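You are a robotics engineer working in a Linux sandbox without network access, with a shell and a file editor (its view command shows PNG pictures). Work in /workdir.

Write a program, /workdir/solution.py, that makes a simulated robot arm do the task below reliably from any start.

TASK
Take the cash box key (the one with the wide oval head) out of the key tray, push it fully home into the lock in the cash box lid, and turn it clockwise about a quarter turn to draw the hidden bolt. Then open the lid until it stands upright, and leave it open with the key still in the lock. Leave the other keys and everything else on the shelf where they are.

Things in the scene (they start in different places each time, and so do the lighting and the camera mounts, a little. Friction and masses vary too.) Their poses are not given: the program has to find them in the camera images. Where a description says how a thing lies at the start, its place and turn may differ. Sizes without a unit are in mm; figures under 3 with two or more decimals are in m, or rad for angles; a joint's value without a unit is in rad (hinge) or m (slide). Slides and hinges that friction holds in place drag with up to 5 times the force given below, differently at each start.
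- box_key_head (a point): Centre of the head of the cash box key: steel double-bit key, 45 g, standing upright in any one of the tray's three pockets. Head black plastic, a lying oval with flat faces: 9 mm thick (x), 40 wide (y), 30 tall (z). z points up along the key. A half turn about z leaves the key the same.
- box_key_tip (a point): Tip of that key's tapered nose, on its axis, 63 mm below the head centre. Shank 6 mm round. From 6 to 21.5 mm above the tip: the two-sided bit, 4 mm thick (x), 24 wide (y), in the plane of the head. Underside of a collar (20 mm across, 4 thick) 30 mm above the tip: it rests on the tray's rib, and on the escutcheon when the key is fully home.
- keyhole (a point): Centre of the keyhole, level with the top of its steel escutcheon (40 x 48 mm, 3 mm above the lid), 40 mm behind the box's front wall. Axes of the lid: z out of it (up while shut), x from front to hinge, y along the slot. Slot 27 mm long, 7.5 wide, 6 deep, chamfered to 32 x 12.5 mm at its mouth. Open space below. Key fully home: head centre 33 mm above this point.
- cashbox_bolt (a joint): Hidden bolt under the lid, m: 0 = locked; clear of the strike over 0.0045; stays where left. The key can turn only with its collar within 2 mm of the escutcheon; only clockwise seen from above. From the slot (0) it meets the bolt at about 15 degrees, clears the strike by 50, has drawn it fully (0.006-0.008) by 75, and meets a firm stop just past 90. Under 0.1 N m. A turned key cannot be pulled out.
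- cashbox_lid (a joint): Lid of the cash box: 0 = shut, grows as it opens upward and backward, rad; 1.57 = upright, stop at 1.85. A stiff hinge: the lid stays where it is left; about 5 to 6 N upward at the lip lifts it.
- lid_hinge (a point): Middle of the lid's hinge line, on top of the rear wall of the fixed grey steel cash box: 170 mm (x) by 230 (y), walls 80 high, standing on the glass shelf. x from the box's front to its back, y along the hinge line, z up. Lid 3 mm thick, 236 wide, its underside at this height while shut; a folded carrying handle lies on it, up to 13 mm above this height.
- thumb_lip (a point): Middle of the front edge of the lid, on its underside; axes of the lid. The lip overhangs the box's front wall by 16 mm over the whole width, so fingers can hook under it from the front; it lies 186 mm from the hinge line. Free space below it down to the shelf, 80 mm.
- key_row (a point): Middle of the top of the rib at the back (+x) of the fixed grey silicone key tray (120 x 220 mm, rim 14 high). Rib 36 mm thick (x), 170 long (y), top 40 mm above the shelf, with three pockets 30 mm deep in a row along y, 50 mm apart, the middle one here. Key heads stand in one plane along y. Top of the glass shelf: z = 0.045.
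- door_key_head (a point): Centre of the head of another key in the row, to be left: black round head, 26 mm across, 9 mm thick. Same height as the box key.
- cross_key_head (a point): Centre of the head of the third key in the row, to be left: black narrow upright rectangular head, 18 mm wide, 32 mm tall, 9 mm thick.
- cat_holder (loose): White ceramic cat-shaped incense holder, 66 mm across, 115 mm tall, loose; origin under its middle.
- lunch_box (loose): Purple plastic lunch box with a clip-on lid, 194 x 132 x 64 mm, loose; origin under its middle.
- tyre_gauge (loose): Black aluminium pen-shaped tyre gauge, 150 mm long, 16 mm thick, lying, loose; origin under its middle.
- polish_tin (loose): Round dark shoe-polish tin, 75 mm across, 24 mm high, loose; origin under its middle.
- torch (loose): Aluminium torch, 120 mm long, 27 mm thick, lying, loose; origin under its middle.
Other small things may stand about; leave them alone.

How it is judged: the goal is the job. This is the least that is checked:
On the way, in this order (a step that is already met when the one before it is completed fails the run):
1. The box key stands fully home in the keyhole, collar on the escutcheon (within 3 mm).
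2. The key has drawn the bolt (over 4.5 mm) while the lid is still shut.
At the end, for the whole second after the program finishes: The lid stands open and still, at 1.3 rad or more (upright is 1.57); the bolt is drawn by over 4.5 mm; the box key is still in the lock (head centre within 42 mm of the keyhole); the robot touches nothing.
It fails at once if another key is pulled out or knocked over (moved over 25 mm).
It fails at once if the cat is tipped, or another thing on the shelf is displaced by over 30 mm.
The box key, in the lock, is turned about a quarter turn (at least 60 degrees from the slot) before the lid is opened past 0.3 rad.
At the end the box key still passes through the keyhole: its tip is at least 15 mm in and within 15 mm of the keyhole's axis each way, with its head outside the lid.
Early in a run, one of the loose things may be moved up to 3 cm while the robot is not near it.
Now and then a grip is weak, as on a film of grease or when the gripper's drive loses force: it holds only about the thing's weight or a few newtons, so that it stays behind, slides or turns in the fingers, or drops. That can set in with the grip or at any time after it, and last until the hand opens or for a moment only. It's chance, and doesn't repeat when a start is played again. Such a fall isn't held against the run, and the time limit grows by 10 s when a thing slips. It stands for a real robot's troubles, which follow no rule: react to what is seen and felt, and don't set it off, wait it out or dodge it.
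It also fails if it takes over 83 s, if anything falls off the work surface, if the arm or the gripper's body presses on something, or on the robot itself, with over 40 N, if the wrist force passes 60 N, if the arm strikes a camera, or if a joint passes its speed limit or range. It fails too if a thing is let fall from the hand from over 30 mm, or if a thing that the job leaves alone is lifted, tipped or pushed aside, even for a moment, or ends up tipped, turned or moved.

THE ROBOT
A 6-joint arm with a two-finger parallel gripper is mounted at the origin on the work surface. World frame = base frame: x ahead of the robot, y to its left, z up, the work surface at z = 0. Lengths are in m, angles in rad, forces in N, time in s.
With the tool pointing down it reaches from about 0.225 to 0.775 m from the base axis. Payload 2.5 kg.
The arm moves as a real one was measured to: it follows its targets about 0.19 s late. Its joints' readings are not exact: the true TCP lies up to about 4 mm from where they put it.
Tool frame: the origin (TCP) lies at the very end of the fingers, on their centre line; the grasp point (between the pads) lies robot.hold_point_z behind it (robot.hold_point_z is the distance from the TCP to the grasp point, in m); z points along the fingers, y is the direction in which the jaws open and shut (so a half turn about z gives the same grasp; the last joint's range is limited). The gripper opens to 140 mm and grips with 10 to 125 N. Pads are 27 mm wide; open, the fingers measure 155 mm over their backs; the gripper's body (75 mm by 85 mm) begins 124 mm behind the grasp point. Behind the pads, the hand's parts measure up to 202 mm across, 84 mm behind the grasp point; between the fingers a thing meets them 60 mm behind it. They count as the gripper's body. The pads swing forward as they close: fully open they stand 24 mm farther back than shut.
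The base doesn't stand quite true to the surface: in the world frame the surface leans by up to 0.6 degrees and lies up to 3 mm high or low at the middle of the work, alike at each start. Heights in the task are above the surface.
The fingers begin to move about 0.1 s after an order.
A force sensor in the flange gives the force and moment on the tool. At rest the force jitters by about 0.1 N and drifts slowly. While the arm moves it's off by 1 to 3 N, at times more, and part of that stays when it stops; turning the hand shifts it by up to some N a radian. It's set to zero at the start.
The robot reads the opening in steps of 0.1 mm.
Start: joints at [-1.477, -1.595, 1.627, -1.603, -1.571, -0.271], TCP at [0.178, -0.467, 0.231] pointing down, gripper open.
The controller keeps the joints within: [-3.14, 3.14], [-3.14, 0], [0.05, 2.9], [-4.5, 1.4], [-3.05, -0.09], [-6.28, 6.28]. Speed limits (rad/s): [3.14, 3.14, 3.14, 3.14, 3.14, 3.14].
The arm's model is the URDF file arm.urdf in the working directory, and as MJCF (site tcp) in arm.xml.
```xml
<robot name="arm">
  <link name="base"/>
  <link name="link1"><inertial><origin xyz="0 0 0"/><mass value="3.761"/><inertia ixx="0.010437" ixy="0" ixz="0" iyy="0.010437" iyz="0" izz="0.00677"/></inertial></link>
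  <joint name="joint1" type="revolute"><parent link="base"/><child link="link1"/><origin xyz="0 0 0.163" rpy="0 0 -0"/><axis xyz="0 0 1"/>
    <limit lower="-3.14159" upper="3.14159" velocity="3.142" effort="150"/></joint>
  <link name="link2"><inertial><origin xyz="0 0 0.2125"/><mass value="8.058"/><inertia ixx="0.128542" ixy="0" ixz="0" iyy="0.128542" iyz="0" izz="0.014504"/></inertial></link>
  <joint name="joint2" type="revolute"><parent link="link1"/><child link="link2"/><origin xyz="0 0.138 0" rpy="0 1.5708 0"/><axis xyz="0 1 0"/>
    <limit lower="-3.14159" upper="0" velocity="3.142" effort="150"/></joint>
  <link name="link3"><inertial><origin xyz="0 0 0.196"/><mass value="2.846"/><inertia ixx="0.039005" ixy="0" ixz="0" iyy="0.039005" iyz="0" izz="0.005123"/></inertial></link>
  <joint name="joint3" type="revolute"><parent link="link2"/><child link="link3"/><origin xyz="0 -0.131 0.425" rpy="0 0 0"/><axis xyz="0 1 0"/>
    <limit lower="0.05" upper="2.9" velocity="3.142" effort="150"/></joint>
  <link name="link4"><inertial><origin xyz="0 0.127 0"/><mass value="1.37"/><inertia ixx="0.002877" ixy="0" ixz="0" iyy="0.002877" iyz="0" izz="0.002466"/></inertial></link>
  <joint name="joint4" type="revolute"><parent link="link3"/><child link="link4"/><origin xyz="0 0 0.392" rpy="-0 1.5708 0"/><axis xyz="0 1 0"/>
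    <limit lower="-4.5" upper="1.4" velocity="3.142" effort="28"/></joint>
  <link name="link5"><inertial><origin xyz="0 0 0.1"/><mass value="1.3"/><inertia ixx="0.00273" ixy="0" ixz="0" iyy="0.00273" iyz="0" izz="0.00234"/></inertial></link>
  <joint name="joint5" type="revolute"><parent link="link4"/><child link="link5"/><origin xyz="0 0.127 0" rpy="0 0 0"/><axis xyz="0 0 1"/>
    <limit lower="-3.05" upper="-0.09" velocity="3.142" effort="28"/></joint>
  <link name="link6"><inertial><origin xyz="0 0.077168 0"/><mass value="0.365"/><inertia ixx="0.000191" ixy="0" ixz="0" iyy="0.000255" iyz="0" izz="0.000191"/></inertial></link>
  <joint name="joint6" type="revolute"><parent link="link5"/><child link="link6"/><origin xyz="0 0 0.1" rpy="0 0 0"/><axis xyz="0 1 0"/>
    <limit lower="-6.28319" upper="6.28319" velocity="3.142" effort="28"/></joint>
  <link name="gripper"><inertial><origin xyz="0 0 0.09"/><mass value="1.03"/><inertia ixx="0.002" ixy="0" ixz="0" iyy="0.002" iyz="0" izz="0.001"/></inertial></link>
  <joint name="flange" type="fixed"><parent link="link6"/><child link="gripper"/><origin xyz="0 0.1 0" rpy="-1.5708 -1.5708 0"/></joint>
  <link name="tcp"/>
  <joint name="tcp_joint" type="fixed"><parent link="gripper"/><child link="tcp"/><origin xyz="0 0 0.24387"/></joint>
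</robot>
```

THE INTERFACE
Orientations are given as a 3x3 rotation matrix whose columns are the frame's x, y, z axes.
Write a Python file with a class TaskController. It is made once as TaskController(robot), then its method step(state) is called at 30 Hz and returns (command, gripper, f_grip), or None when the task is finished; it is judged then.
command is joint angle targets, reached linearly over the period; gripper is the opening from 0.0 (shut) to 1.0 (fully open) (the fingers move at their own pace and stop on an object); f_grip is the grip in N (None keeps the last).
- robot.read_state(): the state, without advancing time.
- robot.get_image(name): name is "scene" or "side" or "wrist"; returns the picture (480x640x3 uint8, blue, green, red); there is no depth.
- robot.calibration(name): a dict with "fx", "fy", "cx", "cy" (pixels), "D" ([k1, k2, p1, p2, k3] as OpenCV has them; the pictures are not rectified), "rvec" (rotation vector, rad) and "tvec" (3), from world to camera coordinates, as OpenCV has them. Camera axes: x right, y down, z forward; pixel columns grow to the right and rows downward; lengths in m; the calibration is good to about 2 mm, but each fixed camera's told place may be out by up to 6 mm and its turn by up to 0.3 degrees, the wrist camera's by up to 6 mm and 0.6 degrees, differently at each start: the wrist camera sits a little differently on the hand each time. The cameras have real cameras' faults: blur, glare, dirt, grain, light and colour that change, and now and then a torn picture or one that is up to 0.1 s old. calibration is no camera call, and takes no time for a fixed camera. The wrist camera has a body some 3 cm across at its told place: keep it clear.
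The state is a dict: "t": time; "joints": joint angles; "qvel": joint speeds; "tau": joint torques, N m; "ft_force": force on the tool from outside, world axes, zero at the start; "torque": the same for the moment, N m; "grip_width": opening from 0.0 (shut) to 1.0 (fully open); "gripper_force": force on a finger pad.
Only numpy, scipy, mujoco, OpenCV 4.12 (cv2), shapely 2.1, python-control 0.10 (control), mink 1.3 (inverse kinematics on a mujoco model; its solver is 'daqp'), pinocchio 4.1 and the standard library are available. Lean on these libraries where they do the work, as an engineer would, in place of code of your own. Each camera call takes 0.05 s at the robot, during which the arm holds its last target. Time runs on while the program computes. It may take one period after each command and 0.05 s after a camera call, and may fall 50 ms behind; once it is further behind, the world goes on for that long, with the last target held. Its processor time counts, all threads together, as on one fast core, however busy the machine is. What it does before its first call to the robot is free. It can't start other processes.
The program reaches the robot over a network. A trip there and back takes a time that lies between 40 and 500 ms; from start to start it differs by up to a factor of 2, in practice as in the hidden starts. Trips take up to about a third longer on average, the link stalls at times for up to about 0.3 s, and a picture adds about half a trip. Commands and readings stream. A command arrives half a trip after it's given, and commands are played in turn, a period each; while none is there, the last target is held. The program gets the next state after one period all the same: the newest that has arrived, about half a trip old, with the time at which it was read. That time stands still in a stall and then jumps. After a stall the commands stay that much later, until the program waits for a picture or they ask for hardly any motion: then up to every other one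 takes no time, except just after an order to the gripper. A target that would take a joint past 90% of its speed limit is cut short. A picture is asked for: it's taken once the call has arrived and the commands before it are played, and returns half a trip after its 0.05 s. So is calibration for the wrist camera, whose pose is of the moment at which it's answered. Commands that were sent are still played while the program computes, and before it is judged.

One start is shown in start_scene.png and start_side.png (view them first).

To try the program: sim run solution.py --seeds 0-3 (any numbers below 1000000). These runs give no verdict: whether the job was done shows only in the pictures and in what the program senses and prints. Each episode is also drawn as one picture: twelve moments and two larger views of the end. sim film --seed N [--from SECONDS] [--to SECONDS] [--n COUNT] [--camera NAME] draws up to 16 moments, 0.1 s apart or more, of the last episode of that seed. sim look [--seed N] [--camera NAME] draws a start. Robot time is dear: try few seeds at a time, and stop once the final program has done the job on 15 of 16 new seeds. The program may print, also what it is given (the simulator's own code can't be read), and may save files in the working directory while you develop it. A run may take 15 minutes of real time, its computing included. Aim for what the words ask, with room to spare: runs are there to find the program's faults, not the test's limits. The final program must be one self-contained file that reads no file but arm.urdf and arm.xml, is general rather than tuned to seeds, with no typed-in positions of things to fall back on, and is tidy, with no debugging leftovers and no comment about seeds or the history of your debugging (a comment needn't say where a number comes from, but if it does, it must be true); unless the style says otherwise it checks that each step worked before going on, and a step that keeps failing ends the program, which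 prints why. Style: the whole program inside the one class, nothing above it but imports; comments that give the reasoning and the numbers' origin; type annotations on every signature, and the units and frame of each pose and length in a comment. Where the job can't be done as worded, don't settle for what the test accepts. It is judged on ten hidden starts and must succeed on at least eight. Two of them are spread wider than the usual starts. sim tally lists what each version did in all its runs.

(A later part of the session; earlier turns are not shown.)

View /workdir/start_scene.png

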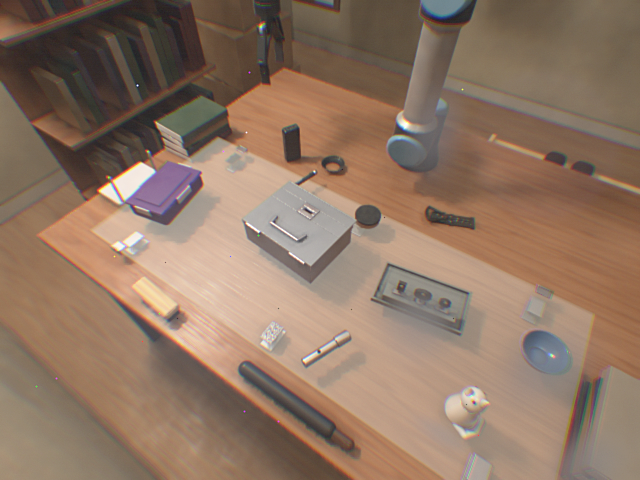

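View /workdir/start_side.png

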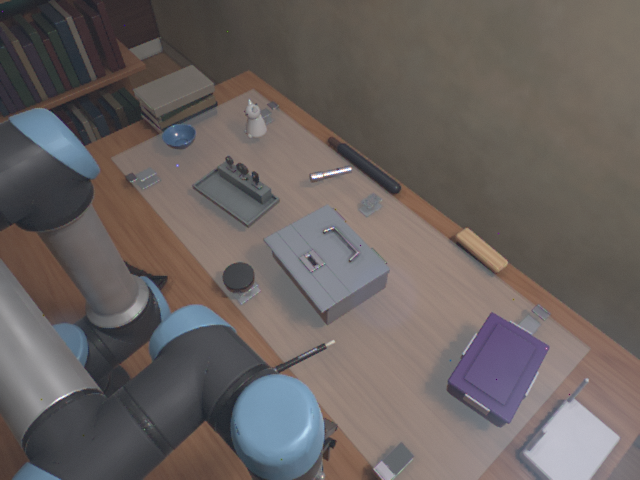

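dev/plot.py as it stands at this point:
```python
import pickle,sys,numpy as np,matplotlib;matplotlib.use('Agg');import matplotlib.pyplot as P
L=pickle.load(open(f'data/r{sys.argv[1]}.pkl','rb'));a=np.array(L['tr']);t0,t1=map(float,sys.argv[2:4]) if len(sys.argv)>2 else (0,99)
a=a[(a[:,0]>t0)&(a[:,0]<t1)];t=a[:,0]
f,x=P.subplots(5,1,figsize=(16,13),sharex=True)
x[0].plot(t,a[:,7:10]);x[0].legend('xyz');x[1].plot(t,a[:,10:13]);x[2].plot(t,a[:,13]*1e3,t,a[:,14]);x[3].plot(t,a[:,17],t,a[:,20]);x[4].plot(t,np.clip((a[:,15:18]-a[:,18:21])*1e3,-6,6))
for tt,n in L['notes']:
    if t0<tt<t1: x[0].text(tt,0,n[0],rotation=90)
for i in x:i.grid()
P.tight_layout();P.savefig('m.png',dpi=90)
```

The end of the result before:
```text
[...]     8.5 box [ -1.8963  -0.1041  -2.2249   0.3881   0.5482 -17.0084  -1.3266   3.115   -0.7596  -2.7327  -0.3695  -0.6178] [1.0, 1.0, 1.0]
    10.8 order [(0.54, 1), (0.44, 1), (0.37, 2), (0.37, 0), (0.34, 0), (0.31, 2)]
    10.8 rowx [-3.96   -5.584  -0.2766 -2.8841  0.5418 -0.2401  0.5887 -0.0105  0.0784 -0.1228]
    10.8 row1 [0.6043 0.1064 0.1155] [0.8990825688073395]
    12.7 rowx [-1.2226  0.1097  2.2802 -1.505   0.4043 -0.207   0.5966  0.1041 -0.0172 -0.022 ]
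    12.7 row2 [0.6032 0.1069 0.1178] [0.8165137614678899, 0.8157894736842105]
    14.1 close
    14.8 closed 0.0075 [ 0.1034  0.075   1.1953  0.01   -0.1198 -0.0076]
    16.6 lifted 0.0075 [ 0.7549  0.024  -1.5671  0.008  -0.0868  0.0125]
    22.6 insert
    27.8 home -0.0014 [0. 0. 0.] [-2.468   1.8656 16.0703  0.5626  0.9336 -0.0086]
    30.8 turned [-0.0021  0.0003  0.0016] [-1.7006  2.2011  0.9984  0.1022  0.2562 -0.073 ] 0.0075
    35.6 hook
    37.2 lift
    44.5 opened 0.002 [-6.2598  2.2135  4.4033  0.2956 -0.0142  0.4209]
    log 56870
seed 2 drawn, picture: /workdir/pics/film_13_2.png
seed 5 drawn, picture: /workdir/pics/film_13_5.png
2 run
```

View /workdir/pics/film_13_5.png

```bash
cd /workdir; python dev/plot.py 56870 13 48; cat > dev/ims.py <<'E'
import pickle,sys,cv2,numpy as np
L=pickle.load(open(f'data/r{sys.argv[1]}.pkl','rb'));I=[cv2.putText(im.copy(),f'{i} {n} {s["t"]:.1f}',(5,20),0,.7,(0,255,0),2) for i,(n,im,s) in enumerate(L['im'])]
I=[I[int(i)] for i in sys.argv[2].split(',')] if len(sys.argv)>2 else I
while len(I)%3:I.append(I[0]*0)
cv2.imwrite('m2.png',np.vstack([np.hstack(I[i:i+3]) for i in range(0,len(I),3)]))
E
python dev/ims.py 76406 5,6,7,8,9,10,11,12,13,14,15,16
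```

View /workdir/m.png

View /workdir/m2.png

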